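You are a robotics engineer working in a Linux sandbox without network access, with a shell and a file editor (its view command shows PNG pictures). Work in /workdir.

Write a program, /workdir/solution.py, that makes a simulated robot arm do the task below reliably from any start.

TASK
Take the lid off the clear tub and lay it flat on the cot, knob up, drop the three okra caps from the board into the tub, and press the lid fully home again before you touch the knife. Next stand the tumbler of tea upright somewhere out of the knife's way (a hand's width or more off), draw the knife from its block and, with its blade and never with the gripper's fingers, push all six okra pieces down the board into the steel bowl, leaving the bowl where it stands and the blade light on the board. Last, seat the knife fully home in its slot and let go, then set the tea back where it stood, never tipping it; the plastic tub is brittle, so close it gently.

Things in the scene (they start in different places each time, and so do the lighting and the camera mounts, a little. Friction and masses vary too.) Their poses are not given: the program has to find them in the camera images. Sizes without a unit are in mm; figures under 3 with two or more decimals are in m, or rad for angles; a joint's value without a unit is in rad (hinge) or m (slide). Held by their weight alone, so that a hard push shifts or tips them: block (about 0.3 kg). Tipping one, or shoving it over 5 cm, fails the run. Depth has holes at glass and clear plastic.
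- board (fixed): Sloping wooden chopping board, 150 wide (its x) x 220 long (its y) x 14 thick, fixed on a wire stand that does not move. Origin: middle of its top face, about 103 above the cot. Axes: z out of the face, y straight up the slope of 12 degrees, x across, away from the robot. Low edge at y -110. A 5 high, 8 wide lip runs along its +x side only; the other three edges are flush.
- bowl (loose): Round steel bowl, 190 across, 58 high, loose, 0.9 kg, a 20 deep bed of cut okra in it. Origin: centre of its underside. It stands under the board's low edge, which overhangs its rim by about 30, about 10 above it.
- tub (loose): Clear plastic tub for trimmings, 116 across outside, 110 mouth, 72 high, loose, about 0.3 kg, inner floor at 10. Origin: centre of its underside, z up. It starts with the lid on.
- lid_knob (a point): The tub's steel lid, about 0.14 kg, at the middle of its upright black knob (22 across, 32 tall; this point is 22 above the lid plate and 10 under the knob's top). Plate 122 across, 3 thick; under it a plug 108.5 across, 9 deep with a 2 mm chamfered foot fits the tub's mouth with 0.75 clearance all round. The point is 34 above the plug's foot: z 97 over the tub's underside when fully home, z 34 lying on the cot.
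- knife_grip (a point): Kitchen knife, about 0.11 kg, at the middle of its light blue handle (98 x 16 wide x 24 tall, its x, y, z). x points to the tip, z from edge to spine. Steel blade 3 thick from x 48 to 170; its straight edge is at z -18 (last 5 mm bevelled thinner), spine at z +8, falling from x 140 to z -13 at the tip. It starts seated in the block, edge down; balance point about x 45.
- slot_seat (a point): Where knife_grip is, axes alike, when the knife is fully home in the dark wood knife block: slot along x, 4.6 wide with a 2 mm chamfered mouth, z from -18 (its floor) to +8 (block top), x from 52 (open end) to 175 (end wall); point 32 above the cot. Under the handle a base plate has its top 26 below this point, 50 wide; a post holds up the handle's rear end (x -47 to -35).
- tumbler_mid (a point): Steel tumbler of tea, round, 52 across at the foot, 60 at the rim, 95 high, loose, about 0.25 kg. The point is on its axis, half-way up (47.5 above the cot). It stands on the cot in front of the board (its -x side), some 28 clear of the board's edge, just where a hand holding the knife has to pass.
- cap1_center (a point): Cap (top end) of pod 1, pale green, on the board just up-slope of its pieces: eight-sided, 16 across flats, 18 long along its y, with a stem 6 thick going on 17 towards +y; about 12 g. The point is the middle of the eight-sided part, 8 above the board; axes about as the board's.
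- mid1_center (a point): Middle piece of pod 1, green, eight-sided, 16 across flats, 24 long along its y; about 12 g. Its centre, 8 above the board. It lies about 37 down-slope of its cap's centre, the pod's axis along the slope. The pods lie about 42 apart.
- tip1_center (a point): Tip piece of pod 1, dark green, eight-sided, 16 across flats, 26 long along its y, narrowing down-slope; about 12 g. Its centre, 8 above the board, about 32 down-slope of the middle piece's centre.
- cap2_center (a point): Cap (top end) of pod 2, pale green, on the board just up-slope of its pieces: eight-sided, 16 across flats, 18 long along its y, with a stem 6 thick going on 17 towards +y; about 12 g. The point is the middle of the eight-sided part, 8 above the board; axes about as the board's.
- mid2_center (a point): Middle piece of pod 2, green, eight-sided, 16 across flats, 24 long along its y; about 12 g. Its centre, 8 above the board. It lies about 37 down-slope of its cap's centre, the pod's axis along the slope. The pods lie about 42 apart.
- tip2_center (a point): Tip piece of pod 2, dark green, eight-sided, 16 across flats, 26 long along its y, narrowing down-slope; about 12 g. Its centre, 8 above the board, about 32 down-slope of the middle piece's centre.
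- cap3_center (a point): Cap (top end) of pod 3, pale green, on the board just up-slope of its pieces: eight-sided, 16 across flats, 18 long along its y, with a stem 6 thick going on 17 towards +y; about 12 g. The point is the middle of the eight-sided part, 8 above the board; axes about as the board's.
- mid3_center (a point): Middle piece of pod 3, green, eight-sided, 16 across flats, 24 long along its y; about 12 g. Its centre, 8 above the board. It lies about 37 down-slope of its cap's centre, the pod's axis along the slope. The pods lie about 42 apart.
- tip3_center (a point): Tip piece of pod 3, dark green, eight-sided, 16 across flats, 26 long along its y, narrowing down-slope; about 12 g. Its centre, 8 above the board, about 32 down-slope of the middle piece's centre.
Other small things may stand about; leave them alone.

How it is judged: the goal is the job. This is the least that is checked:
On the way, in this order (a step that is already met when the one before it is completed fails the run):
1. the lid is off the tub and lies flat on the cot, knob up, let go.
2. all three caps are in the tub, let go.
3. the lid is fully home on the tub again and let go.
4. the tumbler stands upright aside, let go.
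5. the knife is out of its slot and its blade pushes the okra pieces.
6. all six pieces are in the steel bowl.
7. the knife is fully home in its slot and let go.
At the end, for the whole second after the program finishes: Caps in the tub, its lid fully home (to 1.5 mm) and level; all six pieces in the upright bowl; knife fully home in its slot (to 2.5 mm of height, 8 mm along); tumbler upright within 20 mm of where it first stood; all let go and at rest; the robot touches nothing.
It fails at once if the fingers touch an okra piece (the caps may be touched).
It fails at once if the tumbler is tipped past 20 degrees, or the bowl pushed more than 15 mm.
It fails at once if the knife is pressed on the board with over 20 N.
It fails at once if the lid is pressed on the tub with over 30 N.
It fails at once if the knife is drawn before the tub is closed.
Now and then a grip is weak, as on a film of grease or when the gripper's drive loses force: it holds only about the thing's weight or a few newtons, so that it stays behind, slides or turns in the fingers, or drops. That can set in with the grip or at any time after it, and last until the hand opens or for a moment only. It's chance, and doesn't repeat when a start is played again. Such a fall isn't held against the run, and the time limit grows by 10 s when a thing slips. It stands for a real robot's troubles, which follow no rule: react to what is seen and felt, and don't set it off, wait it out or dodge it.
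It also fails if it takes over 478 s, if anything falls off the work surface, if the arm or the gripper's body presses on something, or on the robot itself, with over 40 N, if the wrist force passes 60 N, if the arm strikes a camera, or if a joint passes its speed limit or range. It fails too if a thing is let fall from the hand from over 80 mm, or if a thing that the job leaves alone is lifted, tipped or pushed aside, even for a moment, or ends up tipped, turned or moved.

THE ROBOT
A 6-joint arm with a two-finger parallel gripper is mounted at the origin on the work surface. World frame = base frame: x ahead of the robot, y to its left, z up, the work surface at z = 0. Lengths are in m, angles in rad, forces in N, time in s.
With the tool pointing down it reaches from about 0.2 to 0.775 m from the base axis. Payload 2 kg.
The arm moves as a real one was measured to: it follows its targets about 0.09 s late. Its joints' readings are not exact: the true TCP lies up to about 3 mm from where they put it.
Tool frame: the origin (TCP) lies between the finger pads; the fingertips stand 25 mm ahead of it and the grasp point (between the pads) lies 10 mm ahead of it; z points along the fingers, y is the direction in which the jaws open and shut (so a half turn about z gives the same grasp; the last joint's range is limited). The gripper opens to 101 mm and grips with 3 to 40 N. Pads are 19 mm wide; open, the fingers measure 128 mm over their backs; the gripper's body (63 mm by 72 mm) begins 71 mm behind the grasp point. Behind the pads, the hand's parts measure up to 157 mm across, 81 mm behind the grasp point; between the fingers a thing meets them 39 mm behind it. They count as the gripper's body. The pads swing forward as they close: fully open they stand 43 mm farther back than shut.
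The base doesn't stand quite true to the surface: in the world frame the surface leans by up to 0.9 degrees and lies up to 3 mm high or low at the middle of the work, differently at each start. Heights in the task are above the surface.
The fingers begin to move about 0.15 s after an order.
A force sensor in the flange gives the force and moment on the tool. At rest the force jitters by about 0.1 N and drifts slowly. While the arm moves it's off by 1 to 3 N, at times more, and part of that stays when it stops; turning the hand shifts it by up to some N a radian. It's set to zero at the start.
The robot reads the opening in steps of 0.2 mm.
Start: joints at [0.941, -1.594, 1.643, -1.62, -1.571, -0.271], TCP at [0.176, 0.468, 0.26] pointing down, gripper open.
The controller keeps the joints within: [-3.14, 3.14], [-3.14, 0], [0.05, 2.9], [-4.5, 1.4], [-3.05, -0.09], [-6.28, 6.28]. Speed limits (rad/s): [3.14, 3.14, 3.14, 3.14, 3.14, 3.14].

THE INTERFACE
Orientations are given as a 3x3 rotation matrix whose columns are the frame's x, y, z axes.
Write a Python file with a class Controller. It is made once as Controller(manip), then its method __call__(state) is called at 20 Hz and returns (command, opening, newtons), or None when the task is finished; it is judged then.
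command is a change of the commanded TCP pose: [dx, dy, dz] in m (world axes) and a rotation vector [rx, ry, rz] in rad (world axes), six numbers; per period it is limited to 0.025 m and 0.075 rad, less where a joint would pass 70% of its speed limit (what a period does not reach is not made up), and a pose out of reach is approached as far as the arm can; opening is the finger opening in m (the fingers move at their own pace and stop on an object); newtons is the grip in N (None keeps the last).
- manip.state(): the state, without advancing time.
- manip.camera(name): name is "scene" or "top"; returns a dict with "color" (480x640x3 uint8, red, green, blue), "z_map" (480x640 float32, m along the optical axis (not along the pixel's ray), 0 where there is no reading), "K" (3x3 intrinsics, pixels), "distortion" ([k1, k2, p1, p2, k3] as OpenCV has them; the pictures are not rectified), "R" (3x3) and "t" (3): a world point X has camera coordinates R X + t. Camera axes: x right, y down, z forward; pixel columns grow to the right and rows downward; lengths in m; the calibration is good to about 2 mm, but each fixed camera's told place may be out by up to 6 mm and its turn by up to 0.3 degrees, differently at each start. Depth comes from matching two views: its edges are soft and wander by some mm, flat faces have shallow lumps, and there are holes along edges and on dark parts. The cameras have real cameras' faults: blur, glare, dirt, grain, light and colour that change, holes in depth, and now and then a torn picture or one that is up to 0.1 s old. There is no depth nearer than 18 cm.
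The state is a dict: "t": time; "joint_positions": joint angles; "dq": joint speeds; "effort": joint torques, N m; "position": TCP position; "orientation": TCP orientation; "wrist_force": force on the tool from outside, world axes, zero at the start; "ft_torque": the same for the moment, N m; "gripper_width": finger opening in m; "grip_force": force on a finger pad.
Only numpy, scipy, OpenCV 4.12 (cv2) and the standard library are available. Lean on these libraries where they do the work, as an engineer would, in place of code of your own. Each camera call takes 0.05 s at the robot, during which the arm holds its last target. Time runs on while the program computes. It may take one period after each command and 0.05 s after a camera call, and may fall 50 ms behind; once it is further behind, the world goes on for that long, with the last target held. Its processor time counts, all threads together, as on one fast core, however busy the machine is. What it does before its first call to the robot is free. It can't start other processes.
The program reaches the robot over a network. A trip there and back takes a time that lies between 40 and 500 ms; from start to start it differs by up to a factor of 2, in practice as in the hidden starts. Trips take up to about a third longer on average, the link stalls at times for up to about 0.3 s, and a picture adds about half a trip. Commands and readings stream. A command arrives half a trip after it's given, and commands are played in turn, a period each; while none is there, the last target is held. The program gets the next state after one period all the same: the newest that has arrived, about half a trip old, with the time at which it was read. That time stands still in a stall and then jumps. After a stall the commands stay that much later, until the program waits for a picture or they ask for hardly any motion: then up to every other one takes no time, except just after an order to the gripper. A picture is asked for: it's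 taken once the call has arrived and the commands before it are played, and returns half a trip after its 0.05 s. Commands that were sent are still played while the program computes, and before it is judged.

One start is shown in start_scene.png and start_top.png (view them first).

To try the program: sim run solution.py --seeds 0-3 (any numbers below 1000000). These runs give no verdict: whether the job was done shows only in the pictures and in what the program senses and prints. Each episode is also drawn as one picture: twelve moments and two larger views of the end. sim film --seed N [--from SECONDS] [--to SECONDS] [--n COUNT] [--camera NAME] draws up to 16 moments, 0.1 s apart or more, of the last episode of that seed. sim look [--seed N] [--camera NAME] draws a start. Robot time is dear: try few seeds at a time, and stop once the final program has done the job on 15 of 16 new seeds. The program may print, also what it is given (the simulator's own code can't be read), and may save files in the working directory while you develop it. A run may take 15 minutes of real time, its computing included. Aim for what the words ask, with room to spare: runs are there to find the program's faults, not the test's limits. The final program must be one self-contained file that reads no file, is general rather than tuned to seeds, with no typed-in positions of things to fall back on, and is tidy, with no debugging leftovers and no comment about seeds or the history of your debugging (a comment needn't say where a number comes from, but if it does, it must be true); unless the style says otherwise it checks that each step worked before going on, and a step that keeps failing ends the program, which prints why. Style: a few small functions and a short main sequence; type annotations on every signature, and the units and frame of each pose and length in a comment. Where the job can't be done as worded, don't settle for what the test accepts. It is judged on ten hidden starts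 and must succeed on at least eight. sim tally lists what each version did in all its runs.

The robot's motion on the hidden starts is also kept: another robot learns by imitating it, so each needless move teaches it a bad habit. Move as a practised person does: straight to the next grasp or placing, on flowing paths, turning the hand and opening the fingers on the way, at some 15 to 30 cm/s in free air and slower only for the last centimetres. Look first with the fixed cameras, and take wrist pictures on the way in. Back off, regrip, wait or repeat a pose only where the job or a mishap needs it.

View /workdir/start_scene.png

View /workdir/start_top.png

```bash
cd /workdir; ls -la; sim --help; sim run --help; sim film --help; sim look --help; nproc; python3 -c "import sys,numpy,scipy,cv2;print(sys.version,numpy.__version__,scipy.__version__,cv2.__version__)"
```

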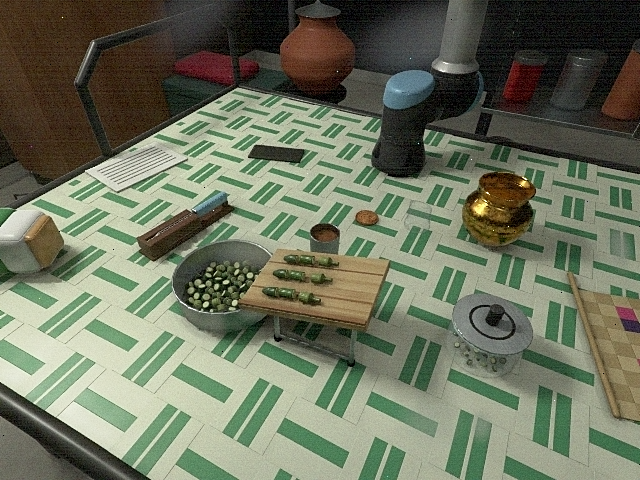

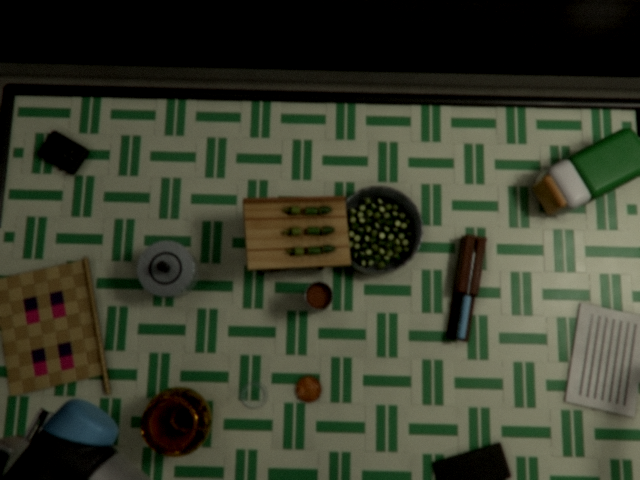

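```text
total 1004
drwxr-xr-x  3 agent agent   4096 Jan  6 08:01 .
drwxr-xr-x 23 root  root    4096 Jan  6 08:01 ..
drwxr-xr-x  2 agent agent   4096 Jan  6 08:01 pics
-rw-r--r--  1 agent agent 658967 Jan  1  1970 start_scene.png
-rw-r--r--  1 agent agent 352378 Jan  1  1970 start_top.png
usage: sim [-h] {run,look,film,tally} ...

positional arguments:
  {run,look,film,tally}

options:
  -h, --help            show this help message and exit
usage: sim run [-h] [--seeds SEEDS] [--film] program

positional arguments:
  program

options:
  -h, --help     show this help message and exit
  --seeds SEEDS
  --film
usage: sim film [-h] [--seed SEED] [--from START] [--to STOP] [--n N]
                [--camera CAMERA]

options:
  -h, --help       show this help message and exit
  --seed SEED
  --from START
  --to STOP
  --n N
  --camera CAMERA
usage: sim look [-h] [--seed SEED] [--camera CAMERA]

options:
  -h, --help       show this help message and exit
  --seed SEED
  --camera CAMERA
4
3.13.15 (main, Aug  5 2026, 12:25:43) [GCC 15.3.0] 2.3.5 1.16.1 4.12.0
```

```bash
cd /workdir; mkdir -p data dev; cat > dev/cap.py <<'E'
import numpy as np, pickle, time, os
class Controller:
    def __init__(s, manip):
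        s.m=manip
    def __call__(s, state):
        d={'state':state,'scene':[], 'top':[]}
        for i in range(3):
            for c in ('scene','top'):
                d[c].append(s.m.camera(c))
                print(c, s.m.state()['t'])
        n=len([f for f in os.listdir('/workdir/data') if f.startswith('cap')])
        pickle.dump(d,open(f'/workdir/data/cap{n}.pkl','wb'))
        print(n,state)
        for c in ('scene','top'):
            print({k:v for k,v in d[c][0].items() if k not in('color','z_map')})
        return None
E
time sim run dev/cap.py --seeds 0-0; ls -la pics data; sim tally
```

```text
seed 0: ran (3.97 s)
  peaks (forces smoothed over 0.04 s; joint_speed as a share of its limit): {'wrist_N': 0.02, 'joint_speed': 0.0}
  printed:
    scene 0.3167
    top 0.7667
    scene 1.2083
    top 1.6583
    scene 2.1
    top 2.5333
    0 {'t': 0.0, 'joint_positions': array([ 0.940692, -1.5939  ,  1.643412, -1.6203  , -1.5708  , -0.27132 ]), 'dq': array([ 0.00154947, -0.00096183, -0.00314509, -0.00143273, -0.00250087,
            0.00020198]), 'effort': array([-7.00652540e-03, -2.17177613e+01, -2.24933455e+01, -2.38934740e+00,
           -9.29001379e-03,  2.03529013e-03]), 'position': array([0.17556443, 0.46815235, 0.25998797]), 'orientation': array([[ 3.51136229e-01,  9.36324382e-01, -1.93856449e-06],
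           [ 9.36324382e-01, -3.51136229e-01, -8.89212667e-06],
           [-9.00661524e-06,  1.30722262e-06, -1.00000000e+00]]), 'wrist_force': array([0., 0., 0.]), 'ft_torque': array([-7.32330783e-05, -1.03041281e-03,  6.23307424e-04]), 'grip_force': 0.0, 'gripper_width': 0.100845}
    {'K': array([[409.8,   0. , 316.8],
           [  0. , 409.8, 245.8],
           [  0. ,   0. ,   1. ]]), 'distortion': array([0.05, 0.  , 0.  , 0.  , 0.  ]), 'R': array([[-0.45820105,  0.88872087,  0.01506697],
           [ 0.61008624,  0.32678161, -0.72180923],
           [-0.64641053, -0.32154159, -0.69192805]]), 't': array([ 0.24883819, -0.25148656,  1.1780178 ])}
    {'K': array([[591.86666667,   0.        , 314.03333333],
           [  0.        , 591.86666667, 263.1       ],
           [  0.        ,   0.        ,   1.        ]]), 'distortion': array([0.0107, 0.    , 0.    , 0.    , 0.    ]), 'R': array([[ 0.0109346 , -0.99991097, -0.00764819],
           [-0.98598358, -0.00950822, -0.16657125],
           [ 0.1664837 ,  0.00936238, -0.98599976]]), 't': array([-0.01300944,  0.53751005,  1.24262314])}
1 run
data:
total 12612
drwxr-xr-x 2 agent agent     4096 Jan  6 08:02 .
drwxr-xr-x 5 agent agent     4096 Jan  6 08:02 ..
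-rw-r--r-- 1 agent agent 12905948 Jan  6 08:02 cap0.pkl

pics:
total 8
drwxr-xr-x 2 agent agent 4096 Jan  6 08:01 .
drwxr-xr-x 5 agent agent 4096 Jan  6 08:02 ..
version 1, dev/cap.py: 1 runs, on seeds 0; peak wrist force 0 N, highest fall 0 mm, largest shift of a thing to be left alone 0 mm
The program as it stands hasn't run.

real	0m32.737s
user	0m0.063s
sys	0m0.008s
```

```bash
cd /workdir; time sim run dev/cap.py --seeds 1-11 | grep -E "seed|top 2|top 1\.|'t': array" ; ls pics data; python3 -c "import matplotlib; print(matplotlib.__version__)"
```

```text
seed 1: ran (4.99 s)
    top 1.05
    top 2.275
           [-0.61166671, -0.3607459 , -0.70407829]]), 't': array([ 0.28551921, -0.27818547,  1.15640152])}
           [ 0.1594462 , -0.02281993, -0.98694284]]), 't': array([-0.02470539,  0.5403856 ,  1.22568943])}
seed 2: ran (5.67 s)
    top 1.225
    top 2.675
           [-0.62561001, -0.3477619 , -0.69833643]]), 't': array([ 0.26218382, -0.24567425,  1.15271191])}
           [ 0.16895458,  0.03890618, -0.98485565]]), 't': array([0.01978675, 0.53076885, 1.22186144])}
seed 3: ran (5.13 s)
    top 1.0917
    top 2.3583
           [-0.62372102, -0.3778188 , -0.68426972]]), 't': array([ 0.29080188, -0.2319031 ,  1.15943131])}
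           [ 0.14367964,  0.00972503, -0.98957647]]), 't': array([-0.02054966,  0.51566303,  1.26193005])}
seed 4: ran (4.03 s)
    top 1.6917
    top 2.6
           [-0.68873021, -0.35346253, -0.63302049]]), 't': array([ 0.24829053, -0.1859226 ,  1.20205529])}
           [ 0.15797859, -0.0025645 , -0.98743921]]), 't': array([-0.00177794,  0.55533503,  1.25032776])}
seed 5: ran (4.16 s)
    top 1.7667
    top 2.7167
           [-0.64640245, -0.3610557 , -0.67216267]]), 't': array([ 0.28548216, -0.22946212,  1.18577976])}
           [ 0.15799621,  0.00635613, -0.98741926]]), 't': array([-0.01367254,  0.53174357,  1.25629621])}
seed 6: ran (4.5 s)
    top 1.975
           [-0.64945891, -0.34721731, -0.67649336]]), 't': array([ 0.25596605, -0.23665332,  1.19287783])}
           [ 0.17453468, -0.00751078, -0.98462238]]), 't': array([-0.02752686,  0.55253247,  1.21880738])}
seed 7: ran (3.86 s)
    top 1.575
    top 2.4333
           [-0.62461261, -0.34507806, -0.70055708]]), 't': array([ 0.26588609, -0.26558202,  1.13473859])}
           [ 0.19034554,  0.02771252, -0.98132594]]), 't': array([-0.00406662,  0.54051052,  1.22167327])}
seed 8: ran (5.54 s)
    top 1.2
    top 2.6083
           [-0.64398124, -0.37777488, -0.66526259]]), 't': array([ 0.27650099, -0.22738448,  1.18161588])}
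           [ 0.15937727, -0.00960169, -0.98717106]]), 't': array([-0.01718132,  0.53654255,  1.25964274])}
seed 9: ran (4.35 s)
    top 1.875
    top 2.9
           [-0.64609446, -0.33423925, -0.68618224]]), 't': array([ 0.22808812, -0.24190119,  1.16640494])}
           [ 0.15926661,  0.01083348, -0.98717617]]), 't': array([-0.0017411 ,  0.55475608,  1.23947263])}
seed 10: ran (4.22 s)
    top 1.7917
    top 2.775
           [-0.6525136 , -0.35959919, -0.66701906]]), 't': array([ 0.29197465, -0.23289513,  1.17455705])}
           [ 0.16131521,  0.03413393, -0.98631247]]), 't': array([0.03872291, 0.53941776, 1.24744323])}
seed 11: ran (3.75 s)
    top 1.5167
    top 2.3333
           [-0.61148082, -0.33651395, -0.71613516]]), 't': array([ 0.24995859, -0.28601342,  1.15685182])}
           [ 0.14312941,  0.0098707 , -0.98965476]]), 't': array([0.01365663, 0.51202899, 1.26395118])}
data:
cap0.pkl
cap1.pkl
cap10.pkl
cap11.pkl
cap2.pkl
cap3.pkl
cap4.pkl
cap5.pkl
cap6.pkl
cap7.pkl
cap8.pkl
cap9.pkl

pics:

real	1m54.216s
user	0m0.047s
sys	0m0.013s
Traceback (most recent call last):
  File "<string>", line 1, in <module>
    import matplotlib; print(matplotlib.__version__)
    ^^^^^^^^^^^^^^^^^
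ModuleNotFoundError: No module named 'matplotlib'
```

```bash
cd /workdir; cat > dev/sheet.py <<'E'
import pickle,cv2,numpy as np
for c in('top','scene'):
  for h in (0,1):
    ims=[]
    for i in range(6*h,6*h+6):
        d=pickle.load(open(f'data/cap{i}.pkl','rb'))
        ims.append(d[c][0]['color'][:,:,::-1])
    cv2.imwrite(f'pics/sheet_{c}{h}.png',np.vstack([np.hstack(ims[:3]),np.hstack(ims[3:])]))
E
python3 dev/sheet.py
```

View /workdir/pics/sheet_top0.png

View /workdir/pics/sheet_scene0.png

View /workdir/pics/sheet_top1.png

View /workdir/pics/sheet_scene1.png

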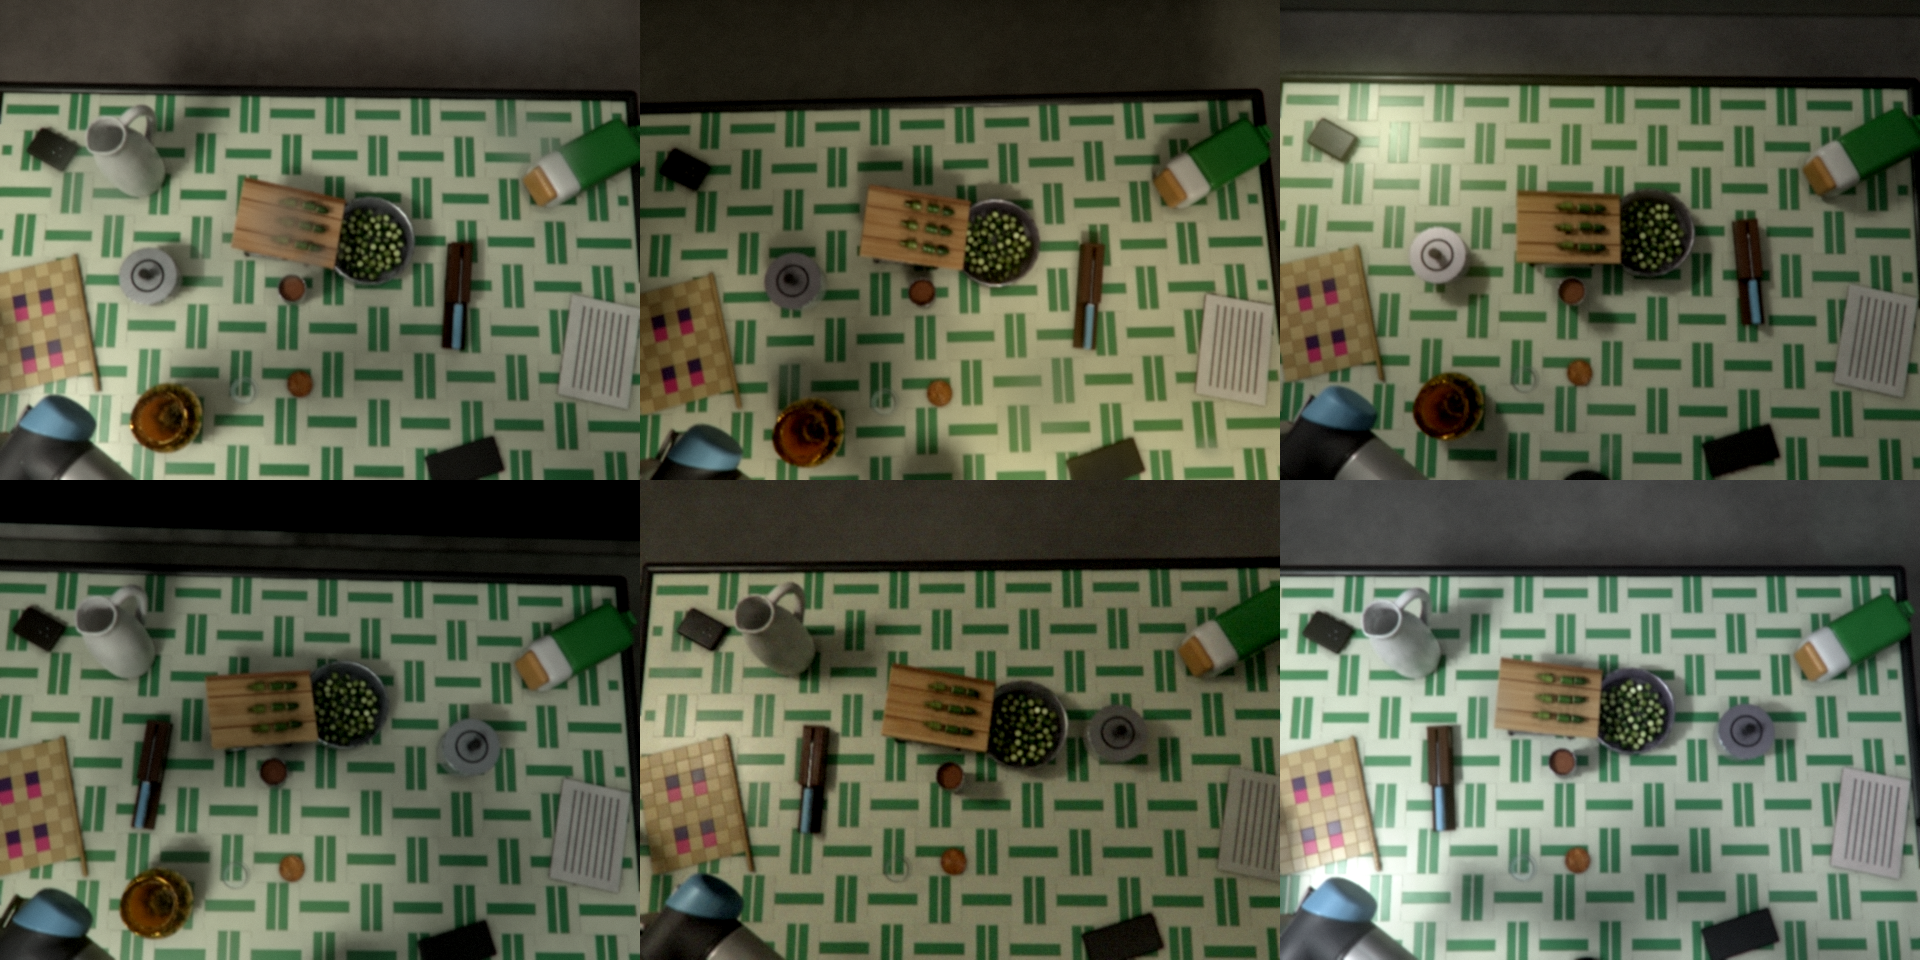

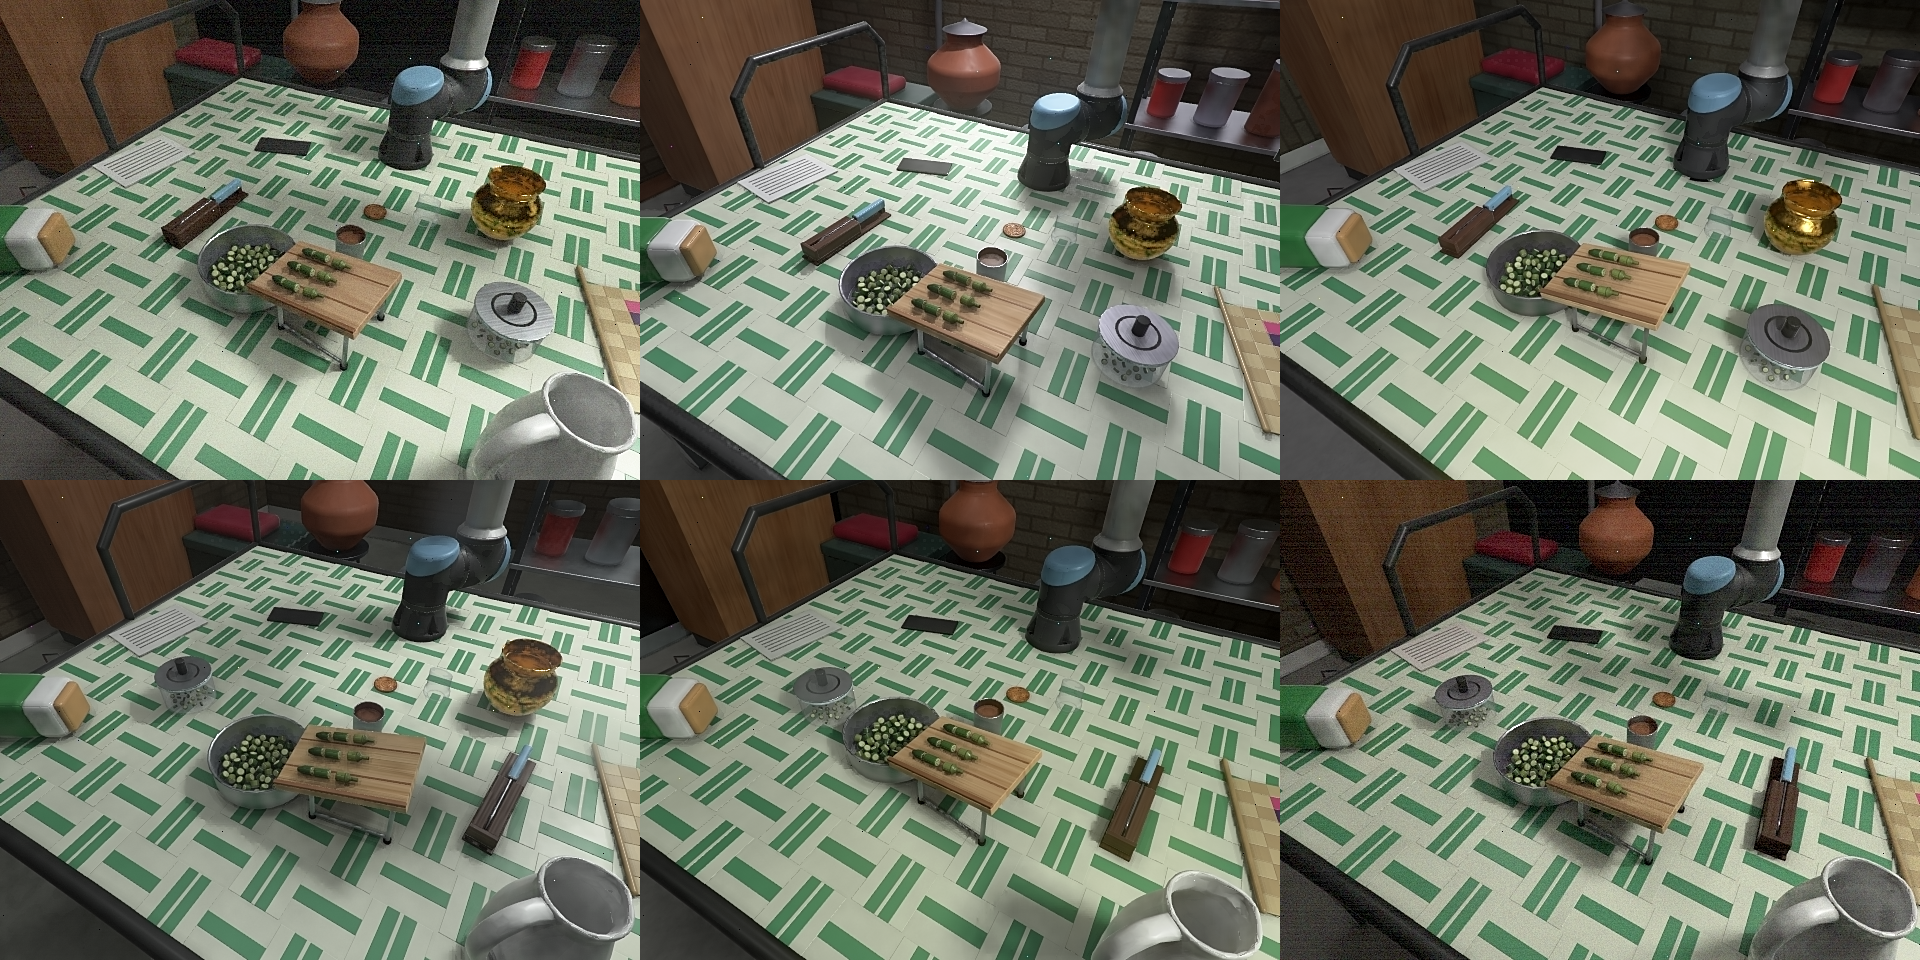

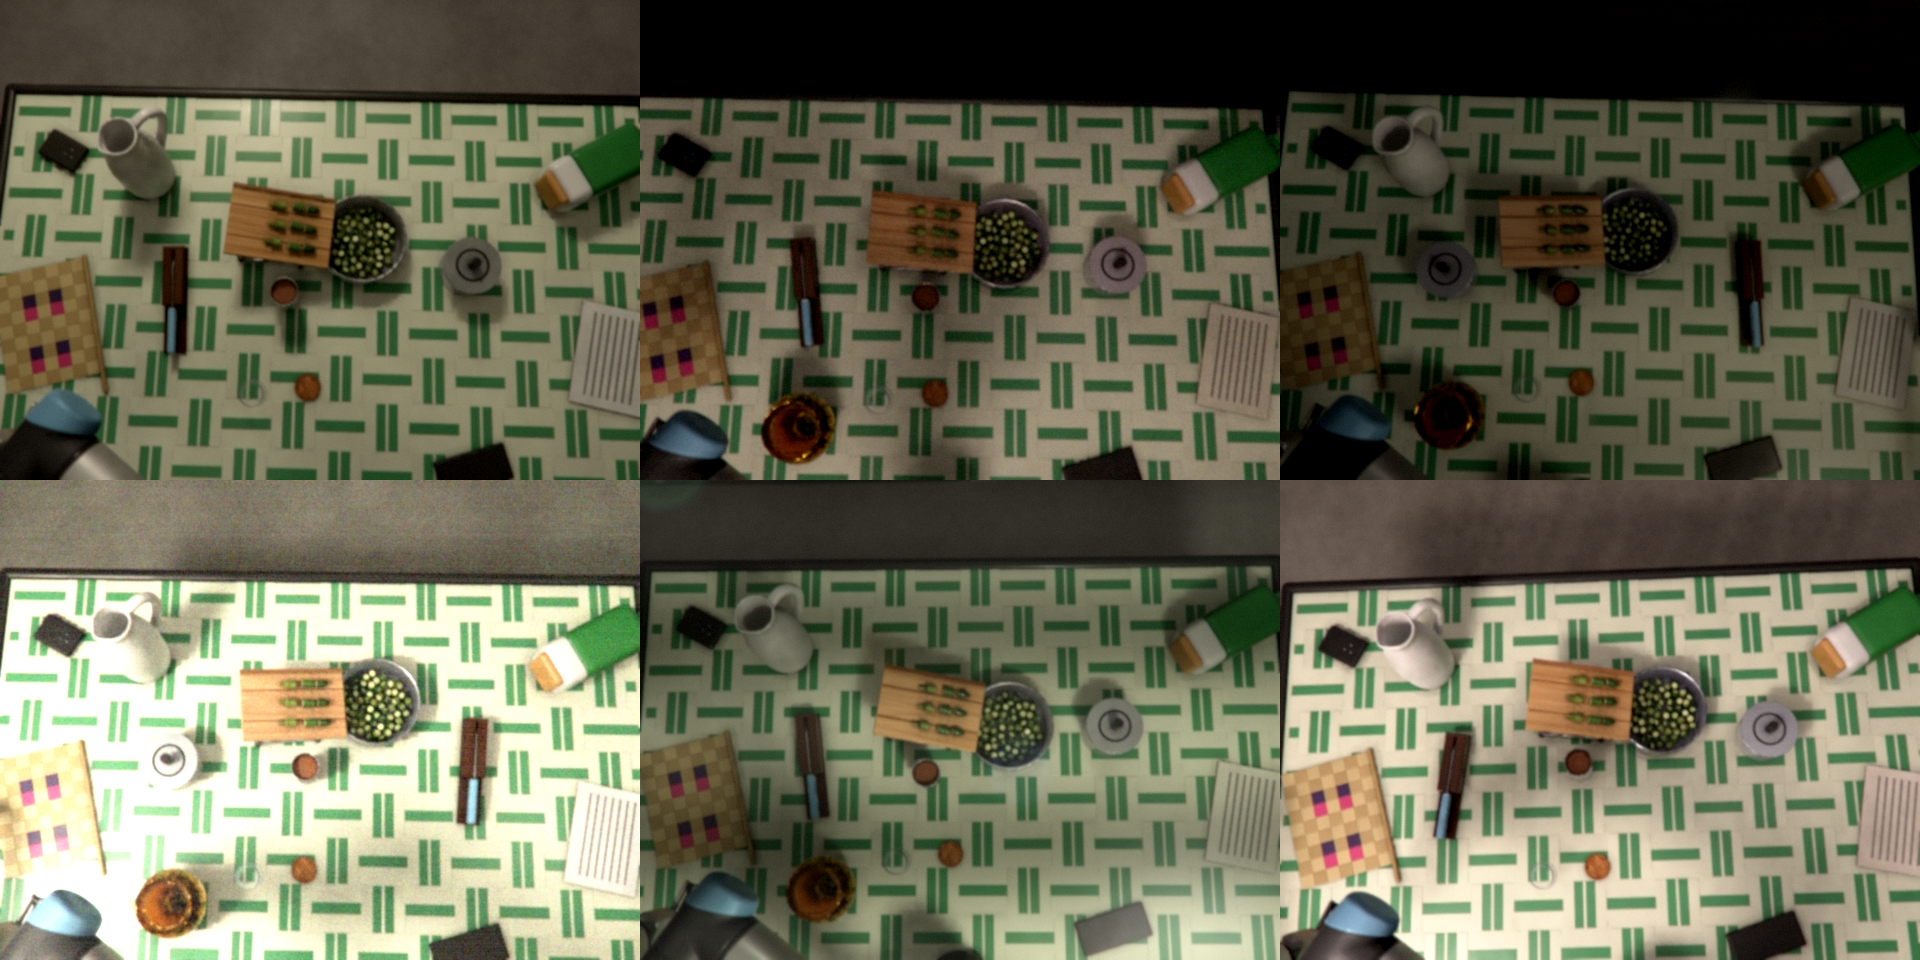

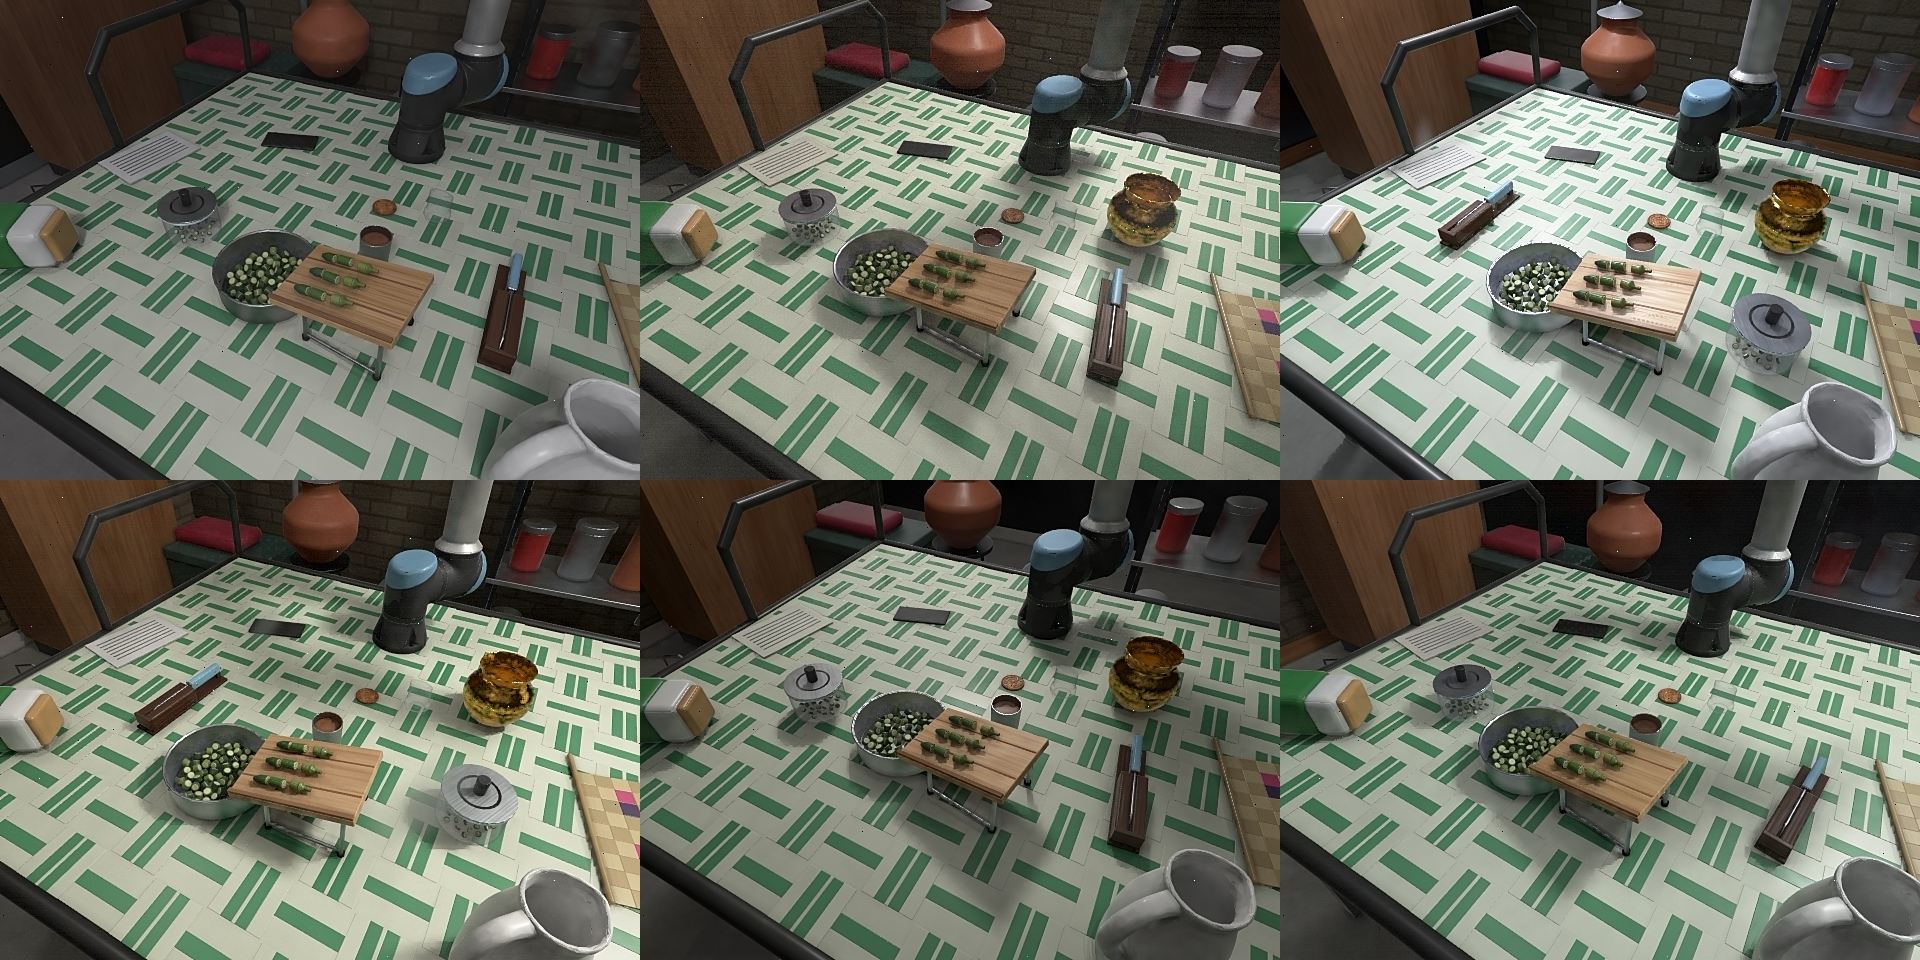

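```bash
cd /workdir; cat > dev/util.py <<'E'
import pickle,cv2,numpy as np
def load(i): return pickle.load(open(f'/workdir/data/cap{i}.pkl','rb'))
def cloud(c):
    u,v=np.meshgrid(np.arange(640.),np.arange(480.))
    n=cv2.undistortPoints(np.stack([u,v],-1).reshape(-1,1,2),c['K'],c['distortion']).reshape(480,640,2)
    P=np.dstack([n,np.ones((480,640))])*c['z_map'][...,None]
    X=(P-c['t'])@c['R']
    X[c['z_map']<=0]=np.nan
    return X
def cm(z,lo,hi):
    im=cv2.applyColorMap(np.clip((np.nan_to_num(z)-lo)/(hi-lo)*255,0,255).astype(np.uint8),cv2.COLORMAP_TURBO)
    im[np.isnan(z)]=0
    return im
E
cat > dev/v1.py <<'E'
from util import *
import sys
i=int(sys.argv[1]);d=load(i)
rows=[]
for c,(x0,x1,y0,y1) in (('top',(100,520,150,400)),('scene',(150,570,150,400))):
    X=cloud(d[c][0])
    print(c,-d[c][0]['R'].T@d[c][0]['t'])
    a=d[c][0]['color'][y0:y1,x0:x1,::-1]; b=cm(X[...,2],-.01,.14)[y0:y1,x0:x1]
    rows.append(cv2.resize(np.hstack([a,b]),None,fx=2.3,fy=2.3,interpolation=cv2.INTER_NEAREST))
cv2.imwrite('../pics/v.png',np.vstack(rows))
rows=[]
for c in('top','scene'):
    rows.append(np.hstack([cm(cloud(d[c][k])[...,2],-.015,.015) for k in range(3)]))
cv2.imwrite('../pics/v2.png',np.vstack(rows))
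E
cd dev; python3 v1.py 0
```

View /workdir/pics/v.png

View /workdir/pics/v2.png

```text
top [ 0.32324184 -0.01953144  1.31466034]
scene [1.02892952 0.23981522 0.629829  ]
```

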